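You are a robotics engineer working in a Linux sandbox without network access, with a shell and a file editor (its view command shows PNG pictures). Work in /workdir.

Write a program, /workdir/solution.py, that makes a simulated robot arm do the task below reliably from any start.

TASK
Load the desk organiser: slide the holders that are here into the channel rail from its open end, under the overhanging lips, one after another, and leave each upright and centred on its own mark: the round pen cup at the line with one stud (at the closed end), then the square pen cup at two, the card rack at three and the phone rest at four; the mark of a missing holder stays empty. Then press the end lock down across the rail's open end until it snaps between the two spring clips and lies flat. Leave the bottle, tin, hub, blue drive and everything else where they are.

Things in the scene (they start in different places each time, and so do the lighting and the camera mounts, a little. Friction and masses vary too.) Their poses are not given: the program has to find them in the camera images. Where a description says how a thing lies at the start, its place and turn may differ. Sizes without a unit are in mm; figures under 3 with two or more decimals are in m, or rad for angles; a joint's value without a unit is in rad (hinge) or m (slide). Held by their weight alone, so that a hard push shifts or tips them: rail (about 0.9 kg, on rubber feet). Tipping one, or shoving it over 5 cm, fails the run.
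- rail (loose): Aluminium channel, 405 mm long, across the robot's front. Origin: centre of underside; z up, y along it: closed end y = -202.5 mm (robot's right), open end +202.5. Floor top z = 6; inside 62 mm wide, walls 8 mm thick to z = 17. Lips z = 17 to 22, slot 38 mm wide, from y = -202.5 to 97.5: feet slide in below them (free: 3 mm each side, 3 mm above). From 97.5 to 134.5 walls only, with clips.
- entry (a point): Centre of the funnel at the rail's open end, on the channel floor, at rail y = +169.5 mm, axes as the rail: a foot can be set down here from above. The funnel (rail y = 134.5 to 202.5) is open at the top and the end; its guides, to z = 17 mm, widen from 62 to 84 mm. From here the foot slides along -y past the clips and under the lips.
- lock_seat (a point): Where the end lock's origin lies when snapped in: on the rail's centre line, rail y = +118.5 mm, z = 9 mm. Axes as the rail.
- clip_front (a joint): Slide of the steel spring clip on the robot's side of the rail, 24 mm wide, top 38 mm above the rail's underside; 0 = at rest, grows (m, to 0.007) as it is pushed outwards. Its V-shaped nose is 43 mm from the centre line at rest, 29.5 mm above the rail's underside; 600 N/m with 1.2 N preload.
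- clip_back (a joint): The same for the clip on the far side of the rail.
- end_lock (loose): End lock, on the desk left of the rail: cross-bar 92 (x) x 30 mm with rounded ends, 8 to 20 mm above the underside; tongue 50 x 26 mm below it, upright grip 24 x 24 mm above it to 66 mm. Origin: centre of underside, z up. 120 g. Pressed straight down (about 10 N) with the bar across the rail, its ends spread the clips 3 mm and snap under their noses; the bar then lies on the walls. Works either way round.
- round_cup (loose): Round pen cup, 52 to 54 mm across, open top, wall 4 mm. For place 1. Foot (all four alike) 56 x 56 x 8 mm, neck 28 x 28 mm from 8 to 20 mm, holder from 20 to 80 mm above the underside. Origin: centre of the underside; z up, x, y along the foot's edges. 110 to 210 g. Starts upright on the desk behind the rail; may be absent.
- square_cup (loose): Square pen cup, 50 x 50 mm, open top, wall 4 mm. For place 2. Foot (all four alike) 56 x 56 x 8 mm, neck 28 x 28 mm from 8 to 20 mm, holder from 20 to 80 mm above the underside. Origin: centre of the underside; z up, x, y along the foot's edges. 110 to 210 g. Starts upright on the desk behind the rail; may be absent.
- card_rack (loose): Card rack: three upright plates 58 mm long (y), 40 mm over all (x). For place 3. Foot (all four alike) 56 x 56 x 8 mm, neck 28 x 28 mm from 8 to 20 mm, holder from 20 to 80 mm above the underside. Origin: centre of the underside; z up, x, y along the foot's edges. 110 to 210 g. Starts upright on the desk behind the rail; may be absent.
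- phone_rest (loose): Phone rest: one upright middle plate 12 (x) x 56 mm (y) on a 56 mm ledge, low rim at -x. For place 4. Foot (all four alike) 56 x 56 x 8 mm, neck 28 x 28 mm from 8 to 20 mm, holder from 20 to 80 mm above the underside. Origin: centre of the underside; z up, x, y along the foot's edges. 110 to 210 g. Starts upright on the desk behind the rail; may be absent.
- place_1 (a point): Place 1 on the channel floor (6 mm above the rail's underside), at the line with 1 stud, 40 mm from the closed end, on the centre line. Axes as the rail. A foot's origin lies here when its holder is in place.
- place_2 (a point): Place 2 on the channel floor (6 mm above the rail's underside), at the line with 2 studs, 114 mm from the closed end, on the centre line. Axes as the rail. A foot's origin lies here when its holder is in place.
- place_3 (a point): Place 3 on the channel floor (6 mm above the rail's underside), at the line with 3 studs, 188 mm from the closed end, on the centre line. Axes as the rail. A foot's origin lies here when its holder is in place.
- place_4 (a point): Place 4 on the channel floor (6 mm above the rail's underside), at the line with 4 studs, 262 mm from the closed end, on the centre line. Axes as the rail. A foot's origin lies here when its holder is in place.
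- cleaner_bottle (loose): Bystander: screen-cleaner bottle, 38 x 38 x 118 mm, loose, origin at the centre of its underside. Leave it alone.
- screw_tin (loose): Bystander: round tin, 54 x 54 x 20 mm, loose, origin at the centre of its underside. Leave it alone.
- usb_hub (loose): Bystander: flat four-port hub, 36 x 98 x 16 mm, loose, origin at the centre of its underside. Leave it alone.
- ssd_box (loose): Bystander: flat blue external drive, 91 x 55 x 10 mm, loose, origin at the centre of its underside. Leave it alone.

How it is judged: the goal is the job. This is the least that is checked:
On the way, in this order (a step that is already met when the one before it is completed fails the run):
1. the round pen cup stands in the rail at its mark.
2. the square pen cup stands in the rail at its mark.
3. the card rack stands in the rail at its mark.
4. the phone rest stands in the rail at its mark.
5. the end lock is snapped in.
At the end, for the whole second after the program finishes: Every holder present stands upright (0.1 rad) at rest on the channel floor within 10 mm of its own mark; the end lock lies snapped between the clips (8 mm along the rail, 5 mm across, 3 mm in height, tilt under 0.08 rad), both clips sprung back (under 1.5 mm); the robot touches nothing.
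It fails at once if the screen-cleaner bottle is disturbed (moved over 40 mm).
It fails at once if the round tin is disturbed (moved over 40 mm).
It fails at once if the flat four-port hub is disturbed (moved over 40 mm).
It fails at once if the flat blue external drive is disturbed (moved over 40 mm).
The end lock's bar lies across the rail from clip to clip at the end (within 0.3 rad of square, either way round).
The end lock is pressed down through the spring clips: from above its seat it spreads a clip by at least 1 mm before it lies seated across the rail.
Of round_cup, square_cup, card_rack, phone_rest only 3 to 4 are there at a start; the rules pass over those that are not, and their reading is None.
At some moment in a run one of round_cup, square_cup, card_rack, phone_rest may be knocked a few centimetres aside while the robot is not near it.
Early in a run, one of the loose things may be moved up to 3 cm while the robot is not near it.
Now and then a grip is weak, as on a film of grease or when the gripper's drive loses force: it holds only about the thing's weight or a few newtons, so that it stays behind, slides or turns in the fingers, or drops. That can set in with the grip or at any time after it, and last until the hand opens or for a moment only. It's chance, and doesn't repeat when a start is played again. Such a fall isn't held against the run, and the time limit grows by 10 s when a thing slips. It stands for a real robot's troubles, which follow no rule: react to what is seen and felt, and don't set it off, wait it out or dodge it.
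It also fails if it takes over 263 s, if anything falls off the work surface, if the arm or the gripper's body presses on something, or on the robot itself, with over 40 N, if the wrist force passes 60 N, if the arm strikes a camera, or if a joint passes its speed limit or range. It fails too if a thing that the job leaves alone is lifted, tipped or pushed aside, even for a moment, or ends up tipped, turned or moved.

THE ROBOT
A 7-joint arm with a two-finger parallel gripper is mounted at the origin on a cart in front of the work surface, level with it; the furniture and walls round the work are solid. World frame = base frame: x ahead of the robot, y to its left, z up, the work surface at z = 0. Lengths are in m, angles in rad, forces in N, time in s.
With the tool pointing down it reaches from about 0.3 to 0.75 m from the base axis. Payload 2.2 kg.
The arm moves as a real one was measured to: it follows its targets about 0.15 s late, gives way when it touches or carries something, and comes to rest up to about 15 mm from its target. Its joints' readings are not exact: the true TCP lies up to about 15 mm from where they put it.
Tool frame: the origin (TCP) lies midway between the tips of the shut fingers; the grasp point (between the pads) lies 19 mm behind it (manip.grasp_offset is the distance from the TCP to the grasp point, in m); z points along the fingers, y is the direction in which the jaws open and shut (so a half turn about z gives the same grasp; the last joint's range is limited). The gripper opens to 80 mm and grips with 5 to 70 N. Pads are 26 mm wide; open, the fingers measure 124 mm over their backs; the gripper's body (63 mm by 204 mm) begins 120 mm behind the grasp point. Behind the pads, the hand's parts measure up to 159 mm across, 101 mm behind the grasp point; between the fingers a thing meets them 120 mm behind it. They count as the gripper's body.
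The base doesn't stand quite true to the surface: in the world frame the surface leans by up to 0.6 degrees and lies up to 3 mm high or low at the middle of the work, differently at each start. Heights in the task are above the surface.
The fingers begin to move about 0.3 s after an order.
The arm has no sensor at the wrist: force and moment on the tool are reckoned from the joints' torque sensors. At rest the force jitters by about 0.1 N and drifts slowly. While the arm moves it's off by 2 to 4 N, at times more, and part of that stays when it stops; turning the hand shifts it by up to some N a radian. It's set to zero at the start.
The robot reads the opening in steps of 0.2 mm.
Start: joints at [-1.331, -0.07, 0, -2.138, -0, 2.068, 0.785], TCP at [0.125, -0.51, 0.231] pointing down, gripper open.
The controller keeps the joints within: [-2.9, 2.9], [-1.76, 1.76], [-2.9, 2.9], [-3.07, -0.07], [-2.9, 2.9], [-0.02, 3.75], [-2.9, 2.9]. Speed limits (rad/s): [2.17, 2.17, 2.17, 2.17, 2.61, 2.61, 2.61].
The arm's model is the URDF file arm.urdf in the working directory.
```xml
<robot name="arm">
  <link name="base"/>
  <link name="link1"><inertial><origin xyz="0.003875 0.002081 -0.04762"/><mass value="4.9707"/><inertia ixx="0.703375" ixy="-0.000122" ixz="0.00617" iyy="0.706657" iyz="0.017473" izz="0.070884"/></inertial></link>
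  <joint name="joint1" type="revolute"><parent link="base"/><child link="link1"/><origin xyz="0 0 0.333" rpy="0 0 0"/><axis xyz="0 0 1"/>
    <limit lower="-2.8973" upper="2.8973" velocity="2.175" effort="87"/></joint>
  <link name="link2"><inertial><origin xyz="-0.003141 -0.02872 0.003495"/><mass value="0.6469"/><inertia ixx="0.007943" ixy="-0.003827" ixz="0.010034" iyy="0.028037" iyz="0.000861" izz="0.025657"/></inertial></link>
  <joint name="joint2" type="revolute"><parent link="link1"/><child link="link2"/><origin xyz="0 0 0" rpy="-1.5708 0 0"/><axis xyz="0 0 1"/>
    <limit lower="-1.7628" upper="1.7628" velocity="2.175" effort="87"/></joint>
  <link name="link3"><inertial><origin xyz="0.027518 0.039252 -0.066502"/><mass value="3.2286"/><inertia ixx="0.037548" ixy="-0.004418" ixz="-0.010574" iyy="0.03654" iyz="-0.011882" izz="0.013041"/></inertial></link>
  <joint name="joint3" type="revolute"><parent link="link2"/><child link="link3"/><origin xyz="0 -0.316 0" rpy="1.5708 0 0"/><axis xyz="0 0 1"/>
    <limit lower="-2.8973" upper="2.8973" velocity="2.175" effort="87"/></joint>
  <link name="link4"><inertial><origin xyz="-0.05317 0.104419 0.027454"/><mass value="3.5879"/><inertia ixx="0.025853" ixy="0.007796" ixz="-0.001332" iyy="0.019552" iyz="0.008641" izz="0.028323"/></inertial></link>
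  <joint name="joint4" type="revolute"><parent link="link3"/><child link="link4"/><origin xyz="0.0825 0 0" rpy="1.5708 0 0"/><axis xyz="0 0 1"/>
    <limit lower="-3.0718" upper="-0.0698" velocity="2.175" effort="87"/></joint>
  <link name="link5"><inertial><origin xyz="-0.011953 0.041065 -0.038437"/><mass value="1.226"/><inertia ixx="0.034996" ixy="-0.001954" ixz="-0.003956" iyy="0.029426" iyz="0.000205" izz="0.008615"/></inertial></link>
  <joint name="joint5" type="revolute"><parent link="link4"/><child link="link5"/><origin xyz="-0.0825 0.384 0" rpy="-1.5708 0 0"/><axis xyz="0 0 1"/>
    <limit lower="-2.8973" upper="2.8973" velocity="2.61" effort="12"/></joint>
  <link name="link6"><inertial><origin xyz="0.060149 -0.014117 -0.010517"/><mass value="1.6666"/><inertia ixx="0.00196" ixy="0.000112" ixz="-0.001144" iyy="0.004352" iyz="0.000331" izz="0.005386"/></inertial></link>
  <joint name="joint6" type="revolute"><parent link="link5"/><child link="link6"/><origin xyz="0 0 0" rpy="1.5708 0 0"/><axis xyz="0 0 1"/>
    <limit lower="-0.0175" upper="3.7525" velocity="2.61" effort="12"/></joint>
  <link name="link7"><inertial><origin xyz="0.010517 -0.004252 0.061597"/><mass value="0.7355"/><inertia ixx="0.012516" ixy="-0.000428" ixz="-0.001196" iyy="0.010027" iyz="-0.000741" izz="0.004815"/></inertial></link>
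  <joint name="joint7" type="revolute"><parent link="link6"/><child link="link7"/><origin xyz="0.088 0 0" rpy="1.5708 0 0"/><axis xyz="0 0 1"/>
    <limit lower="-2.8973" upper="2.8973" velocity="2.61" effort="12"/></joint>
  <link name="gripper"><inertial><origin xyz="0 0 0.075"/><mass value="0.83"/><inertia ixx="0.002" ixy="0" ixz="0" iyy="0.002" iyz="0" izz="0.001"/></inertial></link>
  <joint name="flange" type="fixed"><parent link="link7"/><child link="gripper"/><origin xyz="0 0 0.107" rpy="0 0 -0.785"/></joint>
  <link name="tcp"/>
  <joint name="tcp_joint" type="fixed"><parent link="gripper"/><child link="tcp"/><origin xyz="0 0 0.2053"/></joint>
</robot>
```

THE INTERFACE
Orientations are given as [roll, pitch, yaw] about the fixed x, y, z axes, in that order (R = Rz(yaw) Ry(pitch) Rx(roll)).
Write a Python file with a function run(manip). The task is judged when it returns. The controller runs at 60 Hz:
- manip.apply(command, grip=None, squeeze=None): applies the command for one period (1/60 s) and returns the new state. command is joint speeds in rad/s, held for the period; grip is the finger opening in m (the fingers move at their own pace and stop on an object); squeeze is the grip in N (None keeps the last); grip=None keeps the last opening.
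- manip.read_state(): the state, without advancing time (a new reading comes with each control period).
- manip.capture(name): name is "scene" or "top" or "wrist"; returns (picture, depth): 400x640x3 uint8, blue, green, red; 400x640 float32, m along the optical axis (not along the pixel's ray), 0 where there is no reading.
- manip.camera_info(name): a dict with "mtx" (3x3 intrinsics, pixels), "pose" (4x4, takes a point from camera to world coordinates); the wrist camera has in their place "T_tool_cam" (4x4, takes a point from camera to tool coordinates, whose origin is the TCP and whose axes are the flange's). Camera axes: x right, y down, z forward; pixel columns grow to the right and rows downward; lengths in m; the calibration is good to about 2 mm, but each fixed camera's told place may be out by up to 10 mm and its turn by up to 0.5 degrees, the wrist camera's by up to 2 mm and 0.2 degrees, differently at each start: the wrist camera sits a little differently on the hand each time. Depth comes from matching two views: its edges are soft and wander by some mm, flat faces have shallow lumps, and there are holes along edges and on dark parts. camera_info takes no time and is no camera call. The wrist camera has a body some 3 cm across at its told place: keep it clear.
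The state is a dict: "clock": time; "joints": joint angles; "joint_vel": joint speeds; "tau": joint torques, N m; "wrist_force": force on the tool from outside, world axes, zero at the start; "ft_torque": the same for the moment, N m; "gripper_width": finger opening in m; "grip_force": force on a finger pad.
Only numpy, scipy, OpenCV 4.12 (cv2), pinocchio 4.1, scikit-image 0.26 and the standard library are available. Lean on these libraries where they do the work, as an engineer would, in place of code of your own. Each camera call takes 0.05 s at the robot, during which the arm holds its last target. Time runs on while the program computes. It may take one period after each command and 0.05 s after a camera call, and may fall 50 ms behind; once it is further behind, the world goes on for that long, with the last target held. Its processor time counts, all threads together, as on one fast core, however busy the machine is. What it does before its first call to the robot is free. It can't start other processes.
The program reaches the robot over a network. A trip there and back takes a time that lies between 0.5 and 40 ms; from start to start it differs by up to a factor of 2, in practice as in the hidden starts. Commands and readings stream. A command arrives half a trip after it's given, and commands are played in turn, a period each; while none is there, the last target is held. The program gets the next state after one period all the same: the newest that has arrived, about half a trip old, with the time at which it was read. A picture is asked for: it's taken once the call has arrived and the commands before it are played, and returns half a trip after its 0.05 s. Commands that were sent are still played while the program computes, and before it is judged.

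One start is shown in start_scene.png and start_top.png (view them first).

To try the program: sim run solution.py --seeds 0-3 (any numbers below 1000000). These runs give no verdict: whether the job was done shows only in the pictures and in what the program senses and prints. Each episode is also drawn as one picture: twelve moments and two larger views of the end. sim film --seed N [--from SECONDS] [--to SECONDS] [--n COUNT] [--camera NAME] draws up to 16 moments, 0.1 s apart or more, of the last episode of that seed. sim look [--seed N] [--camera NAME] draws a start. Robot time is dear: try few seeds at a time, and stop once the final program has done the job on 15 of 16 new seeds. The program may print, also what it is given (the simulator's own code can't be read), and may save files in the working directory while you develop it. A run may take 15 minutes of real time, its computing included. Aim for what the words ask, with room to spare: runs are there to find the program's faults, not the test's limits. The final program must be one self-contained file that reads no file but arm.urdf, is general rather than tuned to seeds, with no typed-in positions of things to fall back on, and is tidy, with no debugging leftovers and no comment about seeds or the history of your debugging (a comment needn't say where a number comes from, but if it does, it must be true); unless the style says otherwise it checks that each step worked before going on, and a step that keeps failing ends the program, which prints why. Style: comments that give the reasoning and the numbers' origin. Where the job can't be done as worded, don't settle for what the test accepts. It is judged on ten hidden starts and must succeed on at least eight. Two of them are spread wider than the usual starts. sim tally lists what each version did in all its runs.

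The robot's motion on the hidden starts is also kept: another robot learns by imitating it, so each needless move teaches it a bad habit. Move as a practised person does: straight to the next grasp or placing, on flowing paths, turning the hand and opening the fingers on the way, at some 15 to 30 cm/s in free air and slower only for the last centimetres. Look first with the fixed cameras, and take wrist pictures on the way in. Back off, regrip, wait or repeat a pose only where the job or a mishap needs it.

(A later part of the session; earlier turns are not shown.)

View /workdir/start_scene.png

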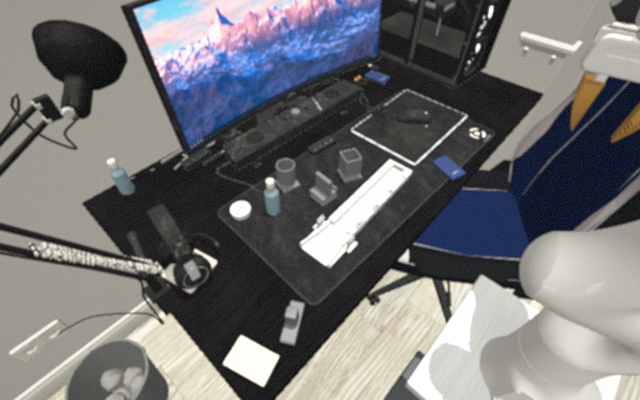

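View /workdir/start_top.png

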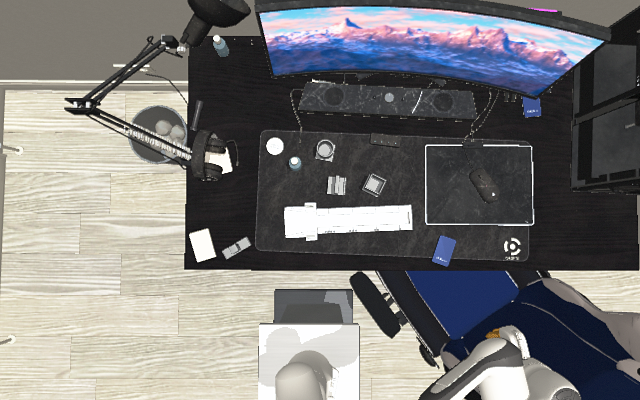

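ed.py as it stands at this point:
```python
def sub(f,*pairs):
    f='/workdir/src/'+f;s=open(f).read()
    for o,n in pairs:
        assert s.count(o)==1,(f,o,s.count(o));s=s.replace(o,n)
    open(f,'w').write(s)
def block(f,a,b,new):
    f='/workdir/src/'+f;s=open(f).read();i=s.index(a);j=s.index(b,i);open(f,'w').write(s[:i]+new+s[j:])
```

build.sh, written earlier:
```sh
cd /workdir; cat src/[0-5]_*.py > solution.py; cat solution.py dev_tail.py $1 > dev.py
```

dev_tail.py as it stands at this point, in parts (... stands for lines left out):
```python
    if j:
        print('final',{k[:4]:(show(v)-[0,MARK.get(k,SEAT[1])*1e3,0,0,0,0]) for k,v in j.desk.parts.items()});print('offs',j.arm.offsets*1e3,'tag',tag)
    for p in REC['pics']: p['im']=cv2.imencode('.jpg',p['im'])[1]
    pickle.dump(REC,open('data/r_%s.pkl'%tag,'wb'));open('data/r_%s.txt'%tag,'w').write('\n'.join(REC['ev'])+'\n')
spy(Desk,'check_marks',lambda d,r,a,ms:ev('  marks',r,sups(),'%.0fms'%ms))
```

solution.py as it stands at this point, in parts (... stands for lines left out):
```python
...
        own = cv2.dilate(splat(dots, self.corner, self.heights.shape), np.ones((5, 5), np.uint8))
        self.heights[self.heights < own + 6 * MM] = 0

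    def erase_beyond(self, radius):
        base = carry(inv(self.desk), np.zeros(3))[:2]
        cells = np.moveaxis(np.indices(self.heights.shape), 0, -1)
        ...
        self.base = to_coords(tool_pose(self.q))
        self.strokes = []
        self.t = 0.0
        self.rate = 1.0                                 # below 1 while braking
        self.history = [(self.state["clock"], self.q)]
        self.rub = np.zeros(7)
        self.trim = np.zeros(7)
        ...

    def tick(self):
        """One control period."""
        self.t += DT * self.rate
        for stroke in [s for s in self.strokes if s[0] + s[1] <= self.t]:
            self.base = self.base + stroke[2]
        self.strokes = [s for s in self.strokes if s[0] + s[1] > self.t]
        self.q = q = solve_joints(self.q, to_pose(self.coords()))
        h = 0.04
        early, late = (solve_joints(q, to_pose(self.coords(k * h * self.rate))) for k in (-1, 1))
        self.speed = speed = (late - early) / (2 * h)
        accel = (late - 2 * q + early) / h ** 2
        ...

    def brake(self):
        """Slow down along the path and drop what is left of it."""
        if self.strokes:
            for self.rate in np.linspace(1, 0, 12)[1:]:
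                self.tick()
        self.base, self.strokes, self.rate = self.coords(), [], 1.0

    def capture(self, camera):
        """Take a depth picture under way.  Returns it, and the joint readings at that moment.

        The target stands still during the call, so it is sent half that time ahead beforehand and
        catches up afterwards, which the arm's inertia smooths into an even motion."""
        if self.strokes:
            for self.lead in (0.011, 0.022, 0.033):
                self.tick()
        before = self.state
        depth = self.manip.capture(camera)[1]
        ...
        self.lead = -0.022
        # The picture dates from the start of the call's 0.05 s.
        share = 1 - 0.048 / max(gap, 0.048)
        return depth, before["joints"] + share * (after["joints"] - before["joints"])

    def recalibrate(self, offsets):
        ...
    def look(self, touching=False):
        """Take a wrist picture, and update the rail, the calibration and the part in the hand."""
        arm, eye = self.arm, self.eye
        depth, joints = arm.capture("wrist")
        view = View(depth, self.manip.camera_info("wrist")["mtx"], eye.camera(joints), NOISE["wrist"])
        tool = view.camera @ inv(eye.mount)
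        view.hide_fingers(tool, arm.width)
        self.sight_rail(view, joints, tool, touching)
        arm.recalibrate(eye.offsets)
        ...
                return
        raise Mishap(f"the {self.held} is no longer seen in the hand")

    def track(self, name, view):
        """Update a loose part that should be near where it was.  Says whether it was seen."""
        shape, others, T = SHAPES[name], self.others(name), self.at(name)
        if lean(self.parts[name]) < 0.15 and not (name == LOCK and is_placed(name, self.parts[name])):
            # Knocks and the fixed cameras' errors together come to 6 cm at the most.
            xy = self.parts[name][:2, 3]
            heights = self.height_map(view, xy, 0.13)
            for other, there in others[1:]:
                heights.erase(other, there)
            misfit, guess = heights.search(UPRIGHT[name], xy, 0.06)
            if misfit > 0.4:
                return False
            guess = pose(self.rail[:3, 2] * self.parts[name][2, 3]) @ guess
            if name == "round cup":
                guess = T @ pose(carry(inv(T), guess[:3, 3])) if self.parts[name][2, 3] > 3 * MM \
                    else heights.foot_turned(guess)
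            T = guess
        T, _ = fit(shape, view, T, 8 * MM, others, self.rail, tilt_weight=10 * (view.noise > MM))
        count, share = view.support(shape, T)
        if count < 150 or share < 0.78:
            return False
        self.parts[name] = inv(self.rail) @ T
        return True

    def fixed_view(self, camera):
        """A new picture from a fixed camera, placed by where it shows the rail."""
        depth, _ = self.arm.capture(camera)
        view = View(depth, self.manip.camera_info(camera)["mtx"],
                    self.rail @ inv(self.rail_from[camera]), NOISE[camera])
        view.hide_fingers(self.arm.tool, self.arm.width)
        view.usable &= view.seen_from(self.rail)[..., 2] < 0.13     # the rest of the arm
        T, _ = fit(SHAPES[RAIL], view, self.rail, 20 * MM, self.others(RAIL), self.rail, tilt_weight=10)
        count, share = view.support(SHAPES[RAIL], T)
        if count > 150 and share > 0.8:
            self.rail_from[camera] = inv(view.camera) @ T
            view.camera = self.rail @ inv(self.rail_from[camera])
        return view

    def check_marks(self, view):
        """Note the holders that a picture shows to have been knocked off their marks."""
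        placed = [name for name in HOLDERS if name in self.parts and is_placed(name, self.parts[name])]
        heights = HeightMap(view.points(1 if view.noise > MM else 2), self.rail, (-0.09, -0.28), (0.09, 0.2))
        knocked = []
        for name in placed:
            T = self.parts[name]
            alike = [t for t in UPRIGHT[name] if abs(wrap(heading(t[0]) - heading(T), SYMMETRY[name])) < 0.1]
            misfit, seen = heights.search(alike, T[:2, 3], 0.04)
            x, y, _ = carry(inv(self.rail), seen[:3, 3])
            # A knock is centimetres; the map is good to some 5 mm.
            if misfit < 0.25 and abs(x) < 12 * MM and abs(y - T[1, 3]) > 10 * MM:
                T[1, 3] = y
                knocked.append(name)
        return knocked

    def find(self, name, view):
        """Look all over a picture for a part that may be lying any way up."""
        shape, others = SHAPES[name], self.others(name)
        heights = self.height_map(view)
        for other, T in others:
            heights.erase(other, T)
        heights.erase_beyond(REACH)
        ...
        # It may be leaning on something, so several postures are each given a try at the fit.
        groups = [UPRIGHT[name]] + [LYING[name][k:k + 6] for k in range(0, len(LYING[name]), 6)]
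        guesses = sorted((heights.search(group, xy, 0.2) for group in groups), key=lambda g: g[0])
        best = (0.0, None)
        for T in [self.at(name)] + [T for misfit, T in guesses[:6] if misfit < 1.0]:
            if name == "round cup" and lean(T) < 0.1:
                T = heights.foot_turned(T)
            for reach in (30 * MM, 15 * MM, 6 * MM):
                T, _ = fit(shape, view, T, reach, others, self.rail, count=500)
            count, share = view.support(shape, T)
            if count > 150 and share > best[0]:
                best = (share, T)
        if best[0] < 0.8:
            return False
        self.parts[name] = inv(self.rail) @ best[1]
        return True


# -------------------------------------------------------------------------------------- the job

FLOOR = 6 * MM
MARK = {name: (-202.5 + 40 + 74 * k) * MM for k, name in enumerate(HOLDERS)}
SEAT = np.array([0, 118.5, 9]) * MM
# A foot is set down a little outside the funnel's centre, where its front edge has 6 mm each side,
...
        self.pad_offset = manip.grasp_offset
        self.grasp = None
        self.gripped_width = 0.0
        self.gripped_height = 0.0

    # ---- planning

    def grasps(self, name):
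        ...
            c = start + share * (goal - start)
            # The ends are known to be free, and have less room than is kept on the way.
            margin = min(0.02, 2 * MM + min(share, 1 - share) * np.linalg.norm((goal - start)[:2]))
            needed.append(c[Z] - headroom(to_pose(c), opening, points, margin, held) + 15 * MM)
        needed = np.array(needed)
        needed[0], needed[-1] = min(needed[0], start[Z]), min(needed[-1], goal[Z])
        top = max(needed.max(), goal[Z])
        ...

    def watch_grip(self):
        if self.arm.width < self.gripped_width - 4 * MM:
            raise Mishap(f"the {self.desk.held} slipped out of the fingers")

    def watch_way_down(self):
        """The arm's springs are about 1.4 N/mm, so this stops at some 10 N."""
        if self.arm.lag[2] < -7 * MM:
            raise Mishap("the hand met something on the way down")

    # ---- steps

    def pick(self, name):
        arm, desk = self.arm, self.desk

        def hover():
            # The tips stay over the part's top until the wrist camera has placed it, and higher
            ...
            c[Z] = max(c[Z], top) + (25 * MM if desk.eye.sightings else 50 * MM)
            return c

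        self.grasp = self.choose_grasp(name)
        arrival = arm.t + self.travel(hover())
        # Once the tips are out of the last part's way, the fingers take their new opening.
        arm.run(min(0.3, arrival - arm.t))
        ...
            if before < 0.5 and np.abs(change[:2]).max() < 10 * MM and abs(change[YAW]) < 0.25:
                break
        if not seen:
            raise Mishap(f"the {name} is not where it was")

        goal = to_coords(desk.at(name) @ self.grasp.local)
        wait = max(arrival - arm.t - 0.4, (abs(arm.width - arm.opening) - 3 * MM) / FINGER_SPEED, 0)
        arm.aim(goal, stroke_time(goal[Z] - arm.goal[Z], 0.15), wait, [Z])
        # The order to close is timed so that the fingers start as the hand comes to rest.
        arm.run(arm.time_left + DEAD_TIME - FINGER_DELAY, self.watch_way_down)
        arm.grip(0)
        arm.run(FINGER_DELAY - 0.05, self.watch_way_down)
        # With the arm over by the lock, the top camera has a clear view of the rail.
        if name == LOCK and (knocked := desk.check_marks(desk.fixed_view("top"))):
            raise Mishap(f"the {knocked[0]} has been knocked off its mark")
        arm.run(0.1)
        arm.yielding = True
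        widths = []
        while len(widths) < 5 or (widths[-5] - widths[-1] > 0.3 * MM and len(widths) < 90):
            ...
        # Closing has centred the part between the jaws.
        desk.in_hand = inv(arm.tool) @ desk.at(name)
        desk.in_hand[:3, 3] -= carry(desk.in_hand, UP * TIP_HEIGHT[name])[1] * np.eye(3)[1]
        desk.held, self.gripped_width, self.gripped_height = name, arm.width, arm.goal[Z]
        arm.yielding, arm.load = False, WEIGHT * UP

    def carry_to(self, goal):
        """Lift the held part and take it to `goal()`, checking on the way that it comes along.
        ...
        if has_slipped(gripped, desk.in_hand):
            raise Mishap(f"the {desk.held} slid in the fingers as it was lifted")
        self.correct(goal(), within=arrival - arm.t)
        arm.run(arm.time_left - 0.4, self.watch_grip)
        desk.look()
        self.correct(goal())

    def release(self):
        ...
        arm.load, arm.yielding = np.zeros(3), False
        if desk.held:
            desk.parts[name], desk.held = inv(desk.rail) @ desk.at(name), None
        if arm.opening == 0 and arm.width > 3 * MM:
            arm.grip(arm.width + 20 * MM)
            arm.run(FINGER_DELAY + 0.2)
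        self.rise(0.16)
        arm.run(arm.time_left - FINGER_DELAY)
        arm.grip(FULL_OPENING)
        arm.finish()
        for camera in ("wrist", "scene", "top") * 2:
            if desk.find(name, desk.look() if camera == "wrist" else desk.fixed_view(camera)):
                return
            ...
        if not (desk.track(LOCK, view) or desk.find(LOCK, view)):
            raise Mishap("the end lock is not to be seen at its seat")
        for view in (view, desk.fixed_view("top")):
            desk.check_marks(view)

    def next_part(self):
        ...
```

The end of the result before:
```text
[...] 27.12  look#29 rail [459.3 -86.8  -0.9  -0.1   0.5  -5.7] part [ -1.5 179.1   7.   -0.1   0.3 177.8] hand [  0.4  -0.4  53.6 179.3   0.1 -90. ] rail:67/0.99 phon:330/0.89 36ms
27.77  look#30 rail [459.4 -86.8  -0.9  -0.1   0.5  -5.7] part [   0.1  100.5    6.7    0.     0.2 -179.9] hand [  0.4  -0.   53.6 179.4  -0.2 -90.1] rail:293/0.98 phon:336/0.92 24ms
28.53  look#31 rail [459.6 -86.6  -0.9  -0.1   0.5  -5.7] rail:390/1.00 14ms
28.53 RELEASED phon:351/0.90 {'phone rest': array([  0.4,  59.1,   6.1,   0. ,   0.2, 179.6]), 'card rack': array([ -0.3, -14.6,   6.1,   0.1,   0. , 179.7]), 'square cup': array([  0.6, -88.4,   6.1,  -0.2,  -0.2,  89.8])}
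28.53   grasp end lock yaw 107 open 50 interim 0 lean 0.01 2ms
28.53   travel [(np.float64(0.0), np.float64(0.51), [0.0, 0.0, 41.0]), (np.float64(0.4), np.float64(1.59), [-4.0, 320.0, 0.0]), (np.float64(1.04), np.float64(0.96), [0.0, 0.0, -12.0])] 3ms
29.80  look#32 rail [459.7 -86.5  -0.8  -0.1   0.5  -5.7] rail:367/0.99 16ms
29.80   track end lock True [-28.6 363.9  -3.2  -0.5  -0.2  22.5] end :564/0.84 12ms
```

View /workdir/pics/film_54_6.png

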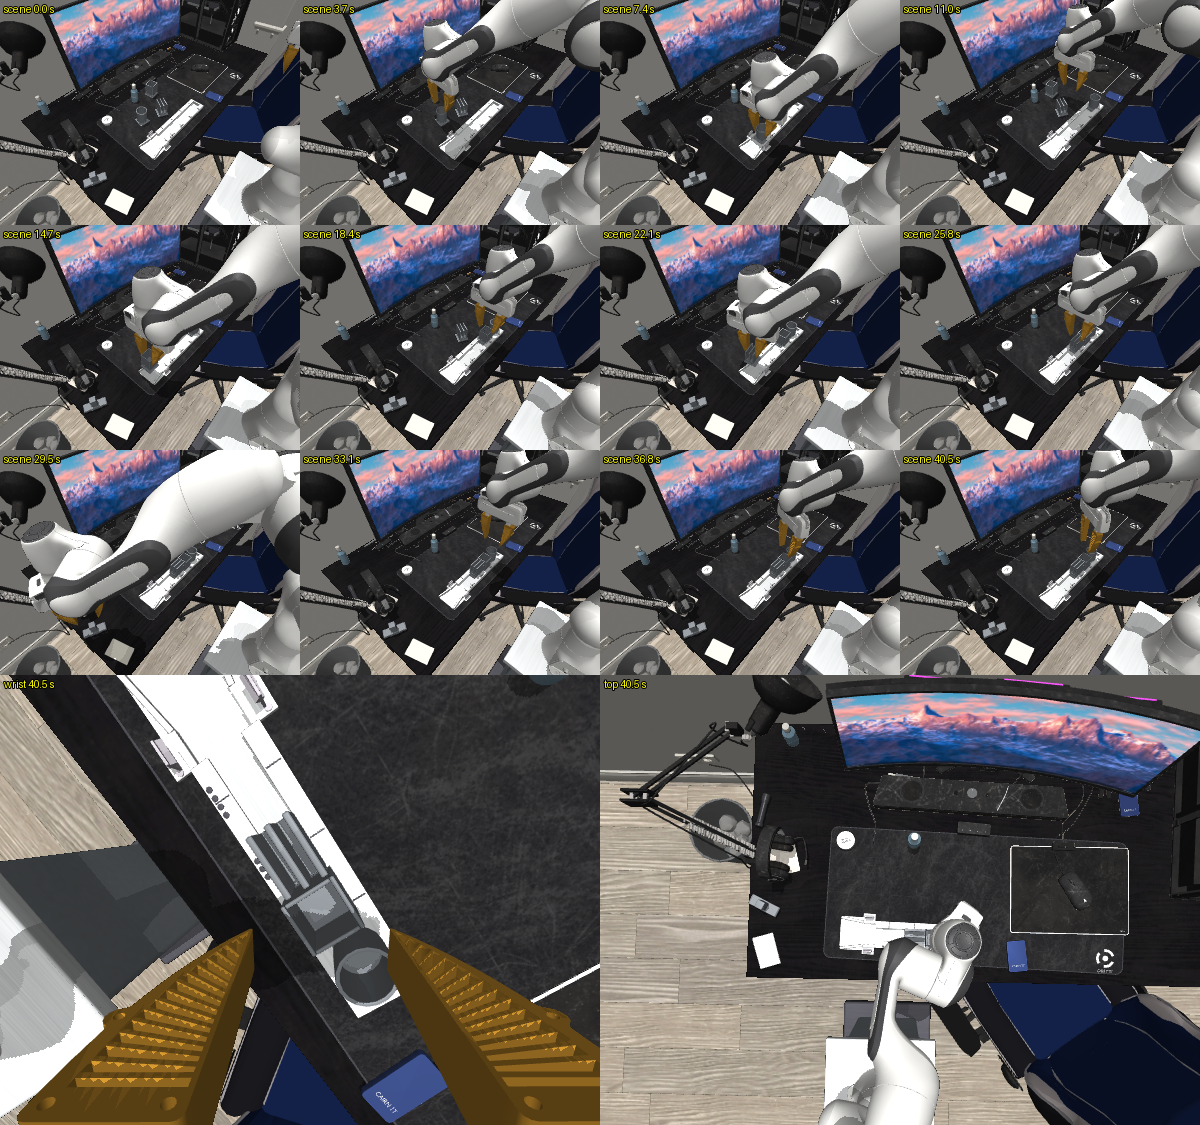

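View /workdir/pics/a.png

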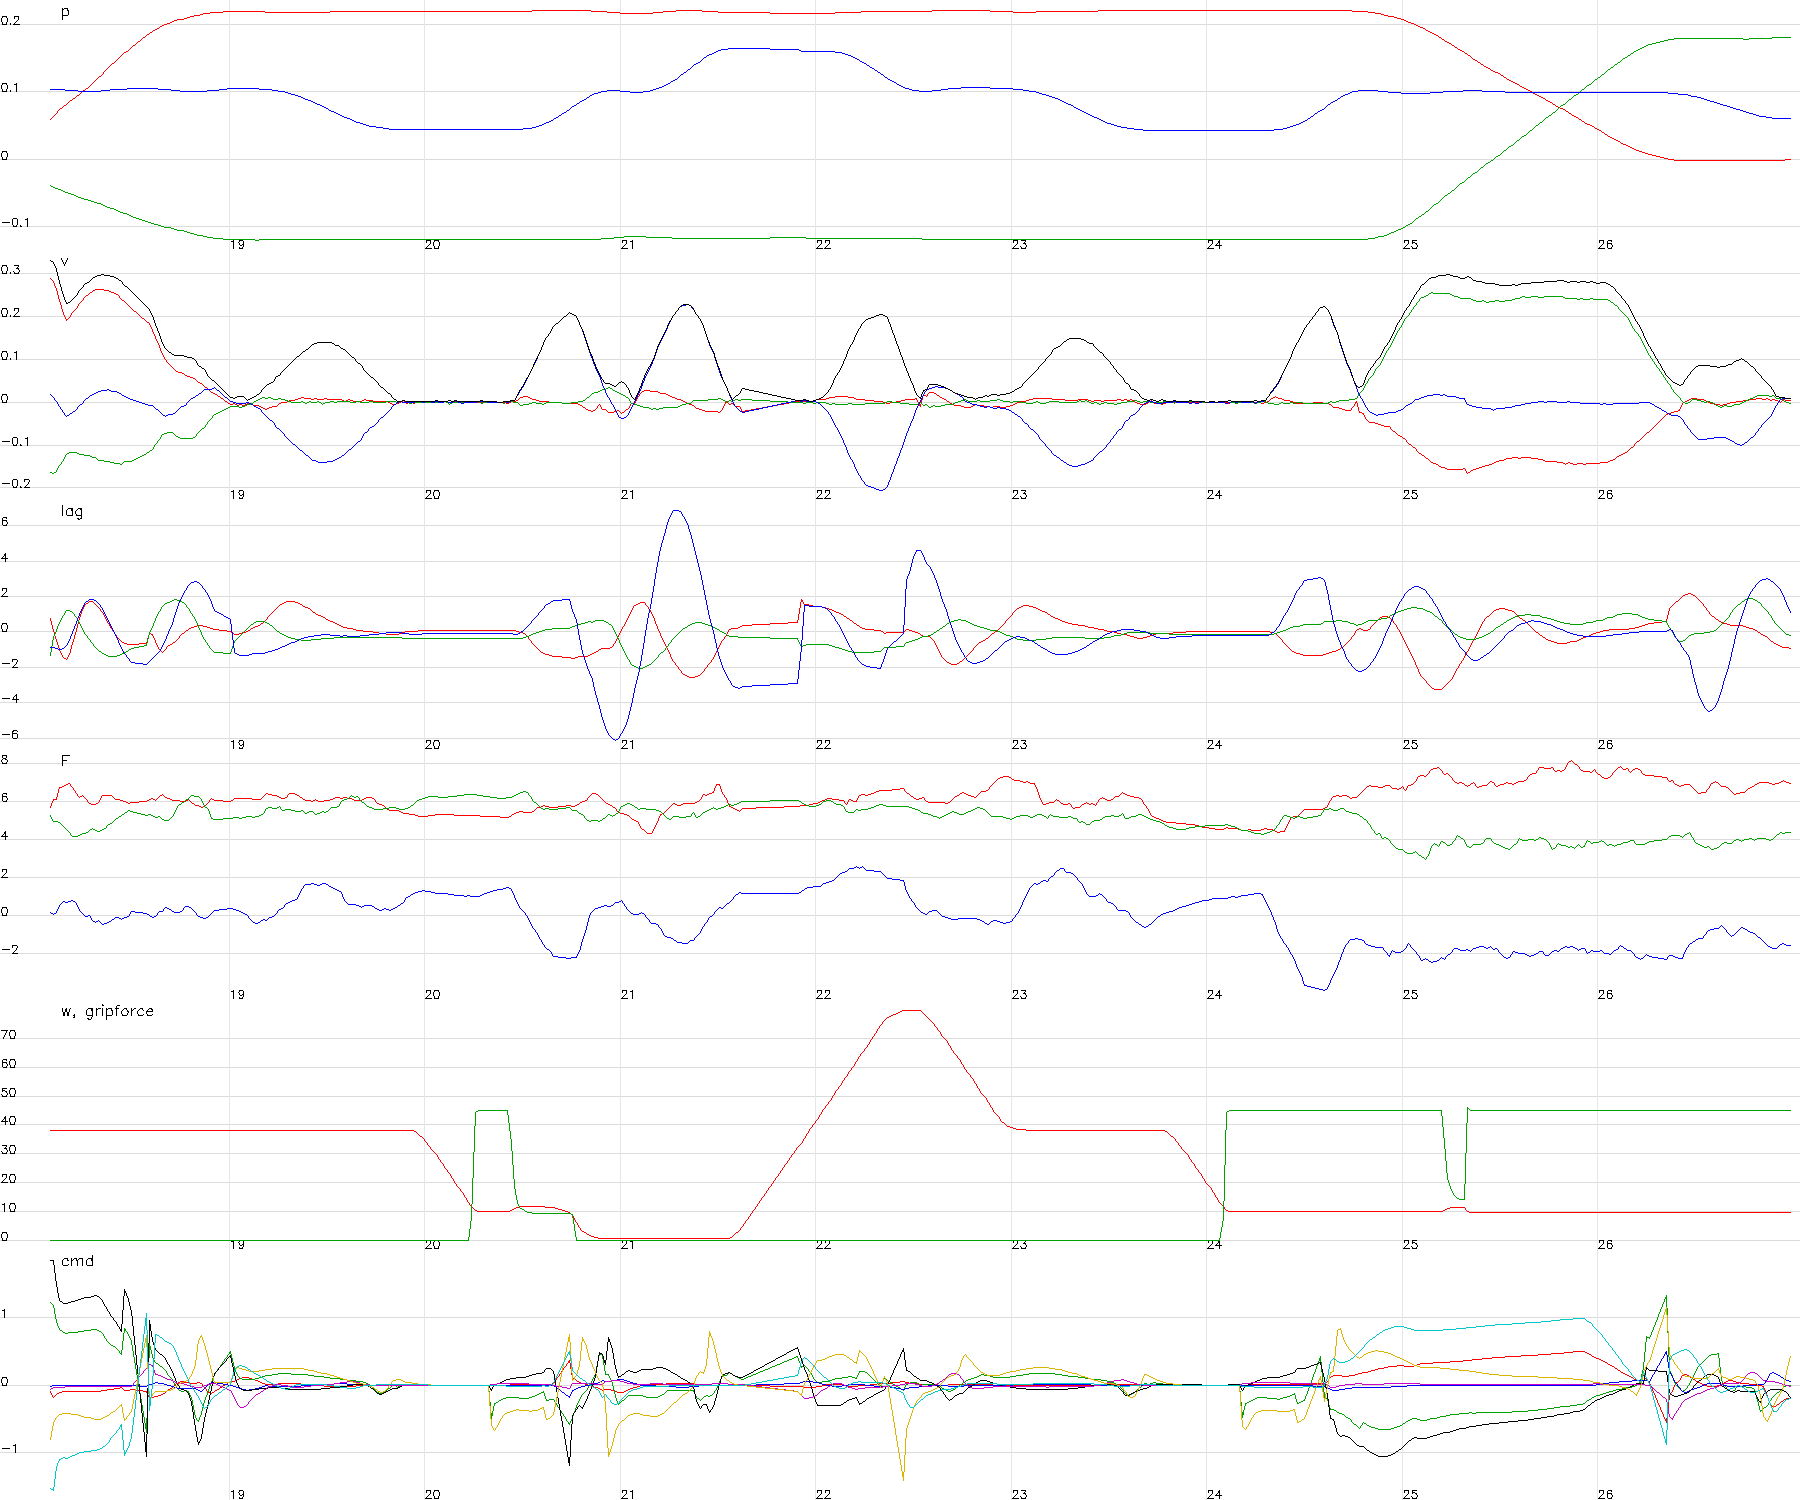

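```bash
cd /workdir; python3 - <<'E'
from ed import *
sub('2_vision.py',('''    def erase_beyond''','''    def misfit(self, shape, T):
        """As in `search`, for a part in any pose."""
        grid = splat(carry(inv(self.desk) @ T, shape.dots), self.corner, self.heights.shape)
        model = soften(np.maximum(grid, 0))
        footprint = cv2.dilate((grid > -1).astype(np.float32), np.ones((5, 5), np.uint8)) * self.known
        return ((self.heights - model) ** 2 * footprint).sum() / max((model ** 2 * footprint).sum(), 1e-9)

    def erase_beyond'''))
block('4_desk.py','    def track(','    def fixed_view','''    def track(self, name, view):
        """Update a loose part that should be near where it was.  Says whether it was seen."""
        if name != LOCK and in_channel(self.parts[name]):
            self.sight_row(view)
        shape, others, T = SHAPES[name], self.others(name), self.at(name)
        if lean(self.parts[name]) < 0.15 and self.parts[name][2, 3] < 3 * MM:
            # Knocks and the fixed cameras' errors together come to 6 cm at the most.
            xy = self.parts[name][:2, 3]
            heights = self.height_map(view, xy, 0.13)
            for other, there in others:
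                heights.erase(other, there)
            misfit, T = heights.search(UPRIGHT[name], xy, 0.06)
            if misfit > 0.45:
                return False
            if name == "round cup":
                T = heights.foot_turned(T)
        T, _ = fit(shape, view, T, 8 * MM, others, self.rail)
        count, share = view.support(shape, T)
        if count < 100 or share < 0.78:
            return False
        self.parts[name] = inv(self.rail) @ T
        return True

    def sight_row(self, view):
        """Update how far along the channel its holders stand; returns those that have moved.

        A knock can push them against each other, and then one is easily taken for its neighbour.
        So all are placed at once, in their known order and at least a foot's length apart."""
        row = sorted((name for name in HOLDERS if name in self.parts and in_channel(self.parts[name])),
                     key=lambda name: self.parts[name][1, 3])
        heights = HeightMap(view.points(1 if view.noise > MM else 2), self.rail, (-0.048, -0.25), (0.048, 0.25))
        ys = heights.corner[1] + CELL * np.arange(heights.heights.shape[1])
        apart = int(56 * MM / CELL)
        totals, before = [], np.zeros(len(ys))
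        for name in row:
            T = self.parts[name]
            model = min(UPRIGHT[name], key=lambda t: abs(wrap(heading(t[0]) - heading(T), SYMMETRY[name])))[1]
            # How much of the squared height error the holder would remove, in holder's worths.
            gain = (2 * cv2.matchTemplate(heights.heights, model, cv2.TM_CCORR)
                    - cv2.matchTemplate(heights.known, model ** 2, cv2.TM_CCORR)).max(0) / (model ** 2).sum()
            gain = np.pad(gain, (model.shape[1] // 2, model.shape[1] // 2 - 1), constant_values=-9)
            # One that is hidden is taken to be where it was.
            totals.append(before + gain - 0.1 * np.clip(np.abs(ys - T[1, 3]) / (6 * MM) - 1, 0, 1))
            before = np.r_[np.full(apart, -99), np.maximum.accumulate(totals[-1])[:-apart]]
        moved, end = [], len(ys)
        for name, total in zip(row[::-1], totals[::-1]):
            best = total[:end].argmax()
            end = max(best - apart + 1, 1)
            if abs(ys[best] - self.parts[name][1, 3]) > 7 * MM:     # the map is good to some 5 mm
                self.parts[name][1, 3] = ys[best]
                moved.append(name)
        return moved[::-1]

''')
block('4_desk.py','    def check_marks','    def find(','')
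s=open('src/4_desk.py').read();i=s.index("        best = (0.0, None)")
s=s[:i]+'''        best = (0.0, None)
        for T in [self.at(name)] + [T for misfit, T in guesses[:6] if misfit < 0.9]:
            if name == "round cup" and lean(T) < 0.1 and not in_channel(inv(self.rail) @ T):
                T = heights.foot_turned(T)
            for reach in (30 * MM, 15 * MM, 6 * MM):
                T, _ = fit(shape, view, T, reach, others, self.rail, count=500)
            # It must be seen, account for the heights around it, and not be sunk into the desk.
            count, share = view.support(shape, T)
            score = share - heights.misfit(shape, T)
            sunk = carry(inv(self.rail) @ T, shape.probes)[:, 2].min() < -7 * MM
            if count > 100 and share > 0.78 and not sunk and score > best[0]:
                best = (score, T)
        if best[0] < 0.4:
            return False
        self.parts[name] = inv(self.rail) @ best[1]
        return True


'''
s=s.replace("depth, joints = arm.capture(\"wrist\")","depth, joints, width = arm.capture(\"wrist\")").replace("view.hide_fingers(tool, arm.width)","view.hide_fingers(tool, width)").replace("depth, _ = self.arm.capture(camera)","depth = self.arm.capture(camera)[0]")
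s=s.replace('''        shape, others = SHAPES[name], self.others(name)
        heights = self.height_map(view)
''','''        self.sight_row(view)
        shape, others = SHAPES[name], self.others(name)
        heights = self.height_map(view)
''')
open('src/4_desk.py','w').write(s)
sub('3_arm.py',("Returns it, and the joint readings at that moment.","Returns it, with the joints and opening it was taken at."),
('''        return depth, before["joints"] + share * (after["joints"] - before["joints"])''','''        return depth, *(before[key] + share * (after[key] - before[key]) for key in ("joints", "gripper_width"))'''),
("        self.rate = 1.0                                 # below 1 while braking\n","        self.rate, self.braking = 1.0, 0.0              # pace along the path, and how fast it falls\n"),
("        self.t += DT * self.rate\n","        self.rate = max(self.rate - self.braking * DT, 0.0)\n        self.t += DT * self.rate\n"),
("early, late = (solve_joints(q, to_pose(self.coords(k * h * self.rate))) for k in (-1, 1))","early, late = (solve_joints(q, to_pose(self.coords(k * h * self.rate - self.braking * h * h / 2)))\n                       for k in (-1, 1))"),
('''        if self.strokes:
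            for self.rate in np.linspace(1, 0, 12)[1:]:
                self.tick()
        self.base, self.strokes, self.rate = self.coords(), [], 1.0''','''        self.braking = 5.0
        while self.strokes and self.rate > 0:
            self.tick()
        self.base, self.strokes, self.rate, self.braking = self.coords(), [], 1.0, 0.0'''))
sub('5_job.py',('desk.check_marks(desk.fixed_view("top"))','desk.sight_row(desk.fixed_view("top"))'),("desk.check_marks(view)","desk.sight_row(view)"),
('''            raise Mishap(f"the {self.desk.held} slipped out of the fingers")
''','''            raise Mishap(f"the {self.desk.held} slipped out of the fingers")
        if self.arm.state["grip_force"] < SQUEEZE / 2:
            self.slack_at = self.slack_at or self.arm.t
'''),("        self.gripped_height = 0.0\n","        self.gripped_height = 0.0\n        self.slack_at = None            # when the grip was first felt to slacken\n"),
("        desk.held, self.gripped_width, self.gripped_height = name, arm.width, arm.goal[Z]\n","        desk.held, self.gripped_width, self.gripped_height = name, arm.width, arm.goal[Z]\n        self.slack_at = None\n"),
('''        arm.run(arm.time_left - 0.4, self.watch_grip)
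        desk.look()
''','''        while arm.time_left > 0.4:
            arm.run(DT, self.watch_grip)
            if self.slack_at and arm.t > self.slack_at + 0.1:
                # If it has sunk in the fingers, the rest of the way must be as much higher.
                desk.look()
                self.correct(goal(), [Z])
                self.slack_at = None
        desk.look()
'''),
('''        if arm.opening == 0 and arm.width > 3 * MM:
            arm.grip(arm.width + 20 * MM)
            arm.run(FINGER_DELAY + 0.2)
        self.rise(0.16)
        arm.run(arm.time_left - FINGER_DELAY)
        arm.grip(FULL_OPENING)
        arm.finish()
''','''        if arm.opening == 0:
            arm.grip(max(self.grasp.opening, arm.width + 14 * MM))
            if arm.width > 3 * MM:
                arm.run(FINGER_DELAY + 0.3)
                if desk.track(name, desk.look()):
                    return                              # it stands between the fingers
        self.rise(0.16)
        arm.finish()
'''),
("+ 15 * MM)\n","+ (20 if held else 15) * MM)\n"),
("    def pick(self, name):\n        arm, desk = self.arm, self.desk\n",'''    def approach(self, name):
        """Go to just above a part, taking wrist pictures of it on the way in.  Returns the time at
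        which the hand will be lined up."""
        arm, desk = self.arm, self.desk
'''),
('''        self.grasp = self.choose_grasp(name)
        arrival''','''        arrival'''),
('''            raise Mishap(f"the {name} is not where it was")

''','''            raise Mishap(f"the {name} is not where it was")
        return arrival

    def pick(self, name):
        arm, desk = self.arm, self.desk
        self.grasp = self.choose_grasp(name)
        off = to_coords(desk.at(name) @ self.grasp.local) - arm.goal
        if np.abs(off[:2]).max() < 6 * MM and abs(off[Z]) < 0.03 and np.abs(off[3:]).max() < 0.15:
            # After a slip the open fingers may be round the part already.
            arm.grip(self.grasp.opening)
            arrival = arm.t + self.correct(arm.goal + off, LEVEL)
        else:
            arrival = self.approach(name)
'''))
E
sed -i "s/'check_marks'/'sight_row'/; s/ev('  marks',r,/ev('  row',r,{k[:2]:round(v[1,3]*1e3) for k,v in d.parts.items() if in_channel(v)},/" dev_tail.py
sh build.sh; cat > t6.py <<'E'
import pickle,glob,time,sys
exec(open('solution.py').read())
np.set_printoptions(precision=1,suppress=True,linewidth=200)
def show(T): return np.r_[T[:3,3]*1e3,np.degrees(pin.rpy.matrixToRpy(T[:3,:3]))]
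def load(tag): return pickle.load(open('data/r_%s.pkl'%tag,'rb'))
def desk_at(p):
    d=Desk.__new__(Desk);d.parts={k:v.copy() for k,v in p['parts'].items()};d.held=None;d.eye=type('e',(),{'rail':p['rail']})
    v=View(p['d'],p['i']['mtx'],p['cam'],.0006);v.hide_fingers(p['tool'],p['s']['gripper_width']);return d,v
if __name__=='__main__':
  R=load('190810');p0=R['pics'][29]
  for k in (31,32,33,34,36,44,50):
    d,v=desk_at(R['pics'][k]);d.parts={k:v.copy() for k,v in p0['parts'].items()};t=time.time();m=d.sight_row(v);t=time.time()-t
    print(k,m,t,[(n[:2],round(d.parts[n][1,3]*1e3),d.track(n,v),show(d.parts[n])[[0,1,5]]) for n in HOLDERS[:3]])
  d,v=desk_at(R['pics'][31]);print(d.find(LOCK,v),show(d.parts[LOCK]))
E
python3 t6.py; sim run dev.py --seeds 6,9-15
```

```text
31 ['round cup'] 0.004149913787841797 [('ro', -178, False, array([   0.2, -178. ,   89.8])), ('sq', -130, False, array([   0.2, -130. ,   -0.1])), ('ca', -15, False, array([  0.2, -14.7,  -1.1]))]
32 ['square cup'] 0.004017353057861328 [('ro', -130, True, array([   1. , -137. ,   97.6])), ('sq', -73, True, array([ -1.3, -74. ,   0.1])), ('ca', -15, True, array([  0.2, -17.6,   0.3]))]
33 ['square cup'] 0.003911018371582031 [('ro', -130, True, array([   0.7, -137.1,   90.9])), ('sq', -73, True, array([ -2.3, -73.5,  -0. ])), ('ca', -15, True, array([  0.6, -13.4,  -0.7]))]
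34 ['square cup'] 0.0038945674896240234 [('ro', -130, True, array([   1.2, -134.6,   89.3])), ('sq', -70, True, array([ -2.1, -70.9,  -0.2])), ('ca', -15, True, array([  0.6, -14.9,  -0.1]))]
36 ['square cup'] 0.0038177967071533203 [('ro', -130, True, array([   1. , -134.6,   90.9])), ('sq', -70, True, array([ -2.5, -71.5,  -0.7])), ('ca', -15, True, array([  0.7, -11.5,   0.5]))]
44 ['square cup'] 0.004046201705932617 [('ro', -130, True, array([   1.4, -134.5,   86.8])), ('sq', -70, True, array([ -1.7, -71.2,   0.9])), ('ca', -15, True, array([  0.3, -11.6,   0.2]))]
50 ['square cup'] 0.004111528396606445 [('ro', -130, True, array([   2.4, -134.6,   86. ])), ('sq', -70, True, array([ -1.7, -70.9,   1. ])), ('ca', -15, True, array([ -0.1, -11.9,   0.1]))]
False [ 65.3 428.3  -3.1  -0.1  -0.1  65.6]
seed 6: ran (47.92 s, 0.92 s of it while the program computed)
  peaks (forces smoothed over 0.04 s; joint_speed as a share of its limit): {'wrist_N': 12.3, 'joint_speed': 0.68}
  printed:
    28.6 s: the round cup has been knocked off its mark
    done: the holders stand on their marks and the end lock is in
    final {'end ': array([ 1.7,  0.8,  9.1,  0.3, -0.1, -0.3]), 'card': array([-0.1, -1.5,  5.8,  0.3,  0. ,  0.3]), 'roun': array([-0.7,  2.5,  5.7,  0.3, -0.1, 90.2]), 'squa': array([-0.3,  0.5,  5.8,  0.2, -0.2, -0.2])}
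    offs [-6.1 15.3  3.2 -6.4 15.4 10.  11. ] tag 218152291
seed 9: ran (36.43 s, 1.22 s of it while the program computed)
  peaks (forces smoothed over 0.04 s; joint_speed as a share of its limit): {'wrist_N': 4.01, 'joint_speed': 0.67}
  printed:
    stopped: there is no free place to stand the end lock
    final {'end ': array([121. , 214.6,  -3.1,   0.1,   0. ,  60.9]), 'card': array([ 0.1,  0.6,  6. , -0.1, -0.2, -1. ]), 'phon': array([ -0.1,  -0.6,   6. ,   0. ,   0. , 179.7]), 'roun': array([-0.1, -0.9,  6. ,  0.3,  0.1, 89.5]), 'squa': array([0.2, 0.1, 5.9, 0. , 0.1, 0. ])}
    offs [-2.7 17.3  3.8 -5.3 15.5 10.9 11.4] tag 226865599
seed 10: ran (34.06 s, 0.88 s of it while the program computed)
  peaks (forces smoothed over 0.04 s; joint_speed as a share of its limit): {'wrist_N': 10.94, 'joint_speed': 0.55}
  printed:
    done: the holders stand on their marks and the end lock is in
    final {'card': array([   0.3,    0.1,    5.8,   -0.1,    0. , -179.6]), 'end ': array([ 1. ,  0.9,  9.2,  0. ,  0.1, -0.2]), 'phon': array([ 0.8, -0.2,  5.8,  0. , -0.1, -0. ]), 'roun': array([   0.3,    0.3,    5.8,   -0.4,   -0.2, -179.1])}
    offs [-1.3 13.5  2.7 -7.7 15.  11.1 11.7] tag 205174621
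seed 11: ran (44.33 s, 0.97 s of it while the program computed)
  peaks (forces smoothed over 0.04 s; joint_speed as a share of its limit): {'wrist_N': 13.46, 'joint_speed': 0.58}
  printed:
    35.2 s: the end lock slid in the fingers as it was lifted
    done: the holders stand on their marks and the end lock is in
    final {'phon': array([ 0.7, -0.5,  5.9, -0. , -0.1,  0.8]), 'card': array([  0.3,  -1.5,   5.9,   0. ,   0.2, 179.7]), 'end ': array([  0.4,   1. ,   9.1,  -0. ,   0. , 179.6]), 'roun': array([ 0.1, -3.5,  5.9,  0.3, -0.3, 90. ]), 'squa': array([ 0.1, -2.5,  5.9,  0.1, -0.1,  0.1])}
    offs [-0.6 15.3  2.4 -4.9 14.7  9.3 12. ] tag 242781101
seed 12: ran (41.64 s, 0.9 s of it while the program computed)
  peaks (forces smoothed over 0.04 s; joint_speed as a share of its limit): {'wrist_N': 10.61, 'joint_speed': 0.79}
  printed:
    done: the holders stand on their marks and the end lock is in
    final {'phon': array([   0.1,    2.5,    5.9,    0. ,    0.1, -179.6]), 'end ': array([   0.7,   -0.1,    9.2,   -0.2,    0.1, -179.6]), 'card': array([-0.3,  1.5,  5.8,  0.1,  0. , -0.6]), 'squa': array([ 1.1,  3.5,  5.8, -0.3, -0.3, 89.9]), 'roun': array([ 0.1, -0.5,  5.7,  0. , -0.1, 90.1])}
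    offs [-0.9 18.7  2.3 -4.3 13.7 10.1 11.5] tag 254975950
seed 13: ran (35.69 s, 0.76 s of it while the program computed)
  peaks (forces smoothed over 0.04 s; joint_speed as a share of its limit): {'wrist_N': 10.39, 'joint_speed': 0.66}
  printed:
    done: the holders stand on their marks and the end lock is in
    final {'card': array([ -0.3,  -1.5,   5.7,   0.1,  -0.2, 179.7]), 'end ': array([ 0.9,  0.1,  9.2, -0. , -0.1,  0.2]), 'roun': array([-0.1, -3.5,  5.7,  0.5, -0.1, 89.8]), 'squa': array([-0.1, -5.5,  5.7,  0.1,  0. ,  0.4])}
    offs [-3.7 15.9  4.5 -4.2 14.6  8.4 10. ] tag 266262455
seed 14: ran (34.18 s, 0.68 s of it while the program computed)
  peaks (forces smoothed over 0.04 s; joint_speed as a share of its limit): {'wrist_N': 12.88, 'joint_speed': 0.64}
  printed:
    done: the holders stand on their marks and the end lock is in
    final {'phon': array([ -0.1,   2.5,   5.9,   0. ,   0. , 179.9]), 'end ': array([   0.5,    0.8,    8.9,   -0.1,   -0. , -179.6]), 'card': array([-0.7, -1.5,  5.9, -0.1,  0.1, -0.3]), 'roun': array([  0. ,  -0.5,   6. ,  -0.2,  -0.1, 179.1])}
    offs [ 2.  13.7  3.9 -8.1 15.  10.8 10.9] tag 269040278
seed 15: ran (50.66 s, 0.77 s of it while the program computed)
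  peaks (forces smoothed over 0.04 s; joint_speed as a share of its limit): {'wrist_N': 10.78, 'joint_speed': 0.76}
  printed:
    35.4 s: the card rack has been knocked off its mark
    done: the holders stand on their marks and the end lock is in
    final {'phon': array([-0.1, -0.5,  5.8,  0.1,  0.1, -0.4]), 'end ': array([0.5, 0. , 9.1, 0.2, 0. , 0.1]), 'card': array([  -0.4,    1.5,    5.7,   -0.1,   -0.1, -179.5]), 'roun': array([ 0.4,  2.5,  5.7, -0. , -0.3, 90.3]), 'squa': array([ 0.9,  0.5,  5.8,  0.2, -0.2,  0.4])}
    offs [-3.  16.   5.9 -6.2 14.3  9.6 11.3] tag 322620140
seed 6 drawn, picture: /workdir/pics/film_62_6.png
seed 9 drawn, picture: /workdir/pics/film_62_9.png
seed 10 drawn, picture: /workdir/pics/film_62_10.png
seed 11 drawn, picture: /workdir/pics/film_62_11.png
seed 12 drawn, picture: /workdir/pics/film_62_12.png
seed 13 drawn, picture: /workdir/pics/film_62_13.png
seed 14 drawn, picture: /workdir/pics/film_62_14.png
seed 15 drawn, picture: /workdir/pics/film_62_15.png
8 run
```

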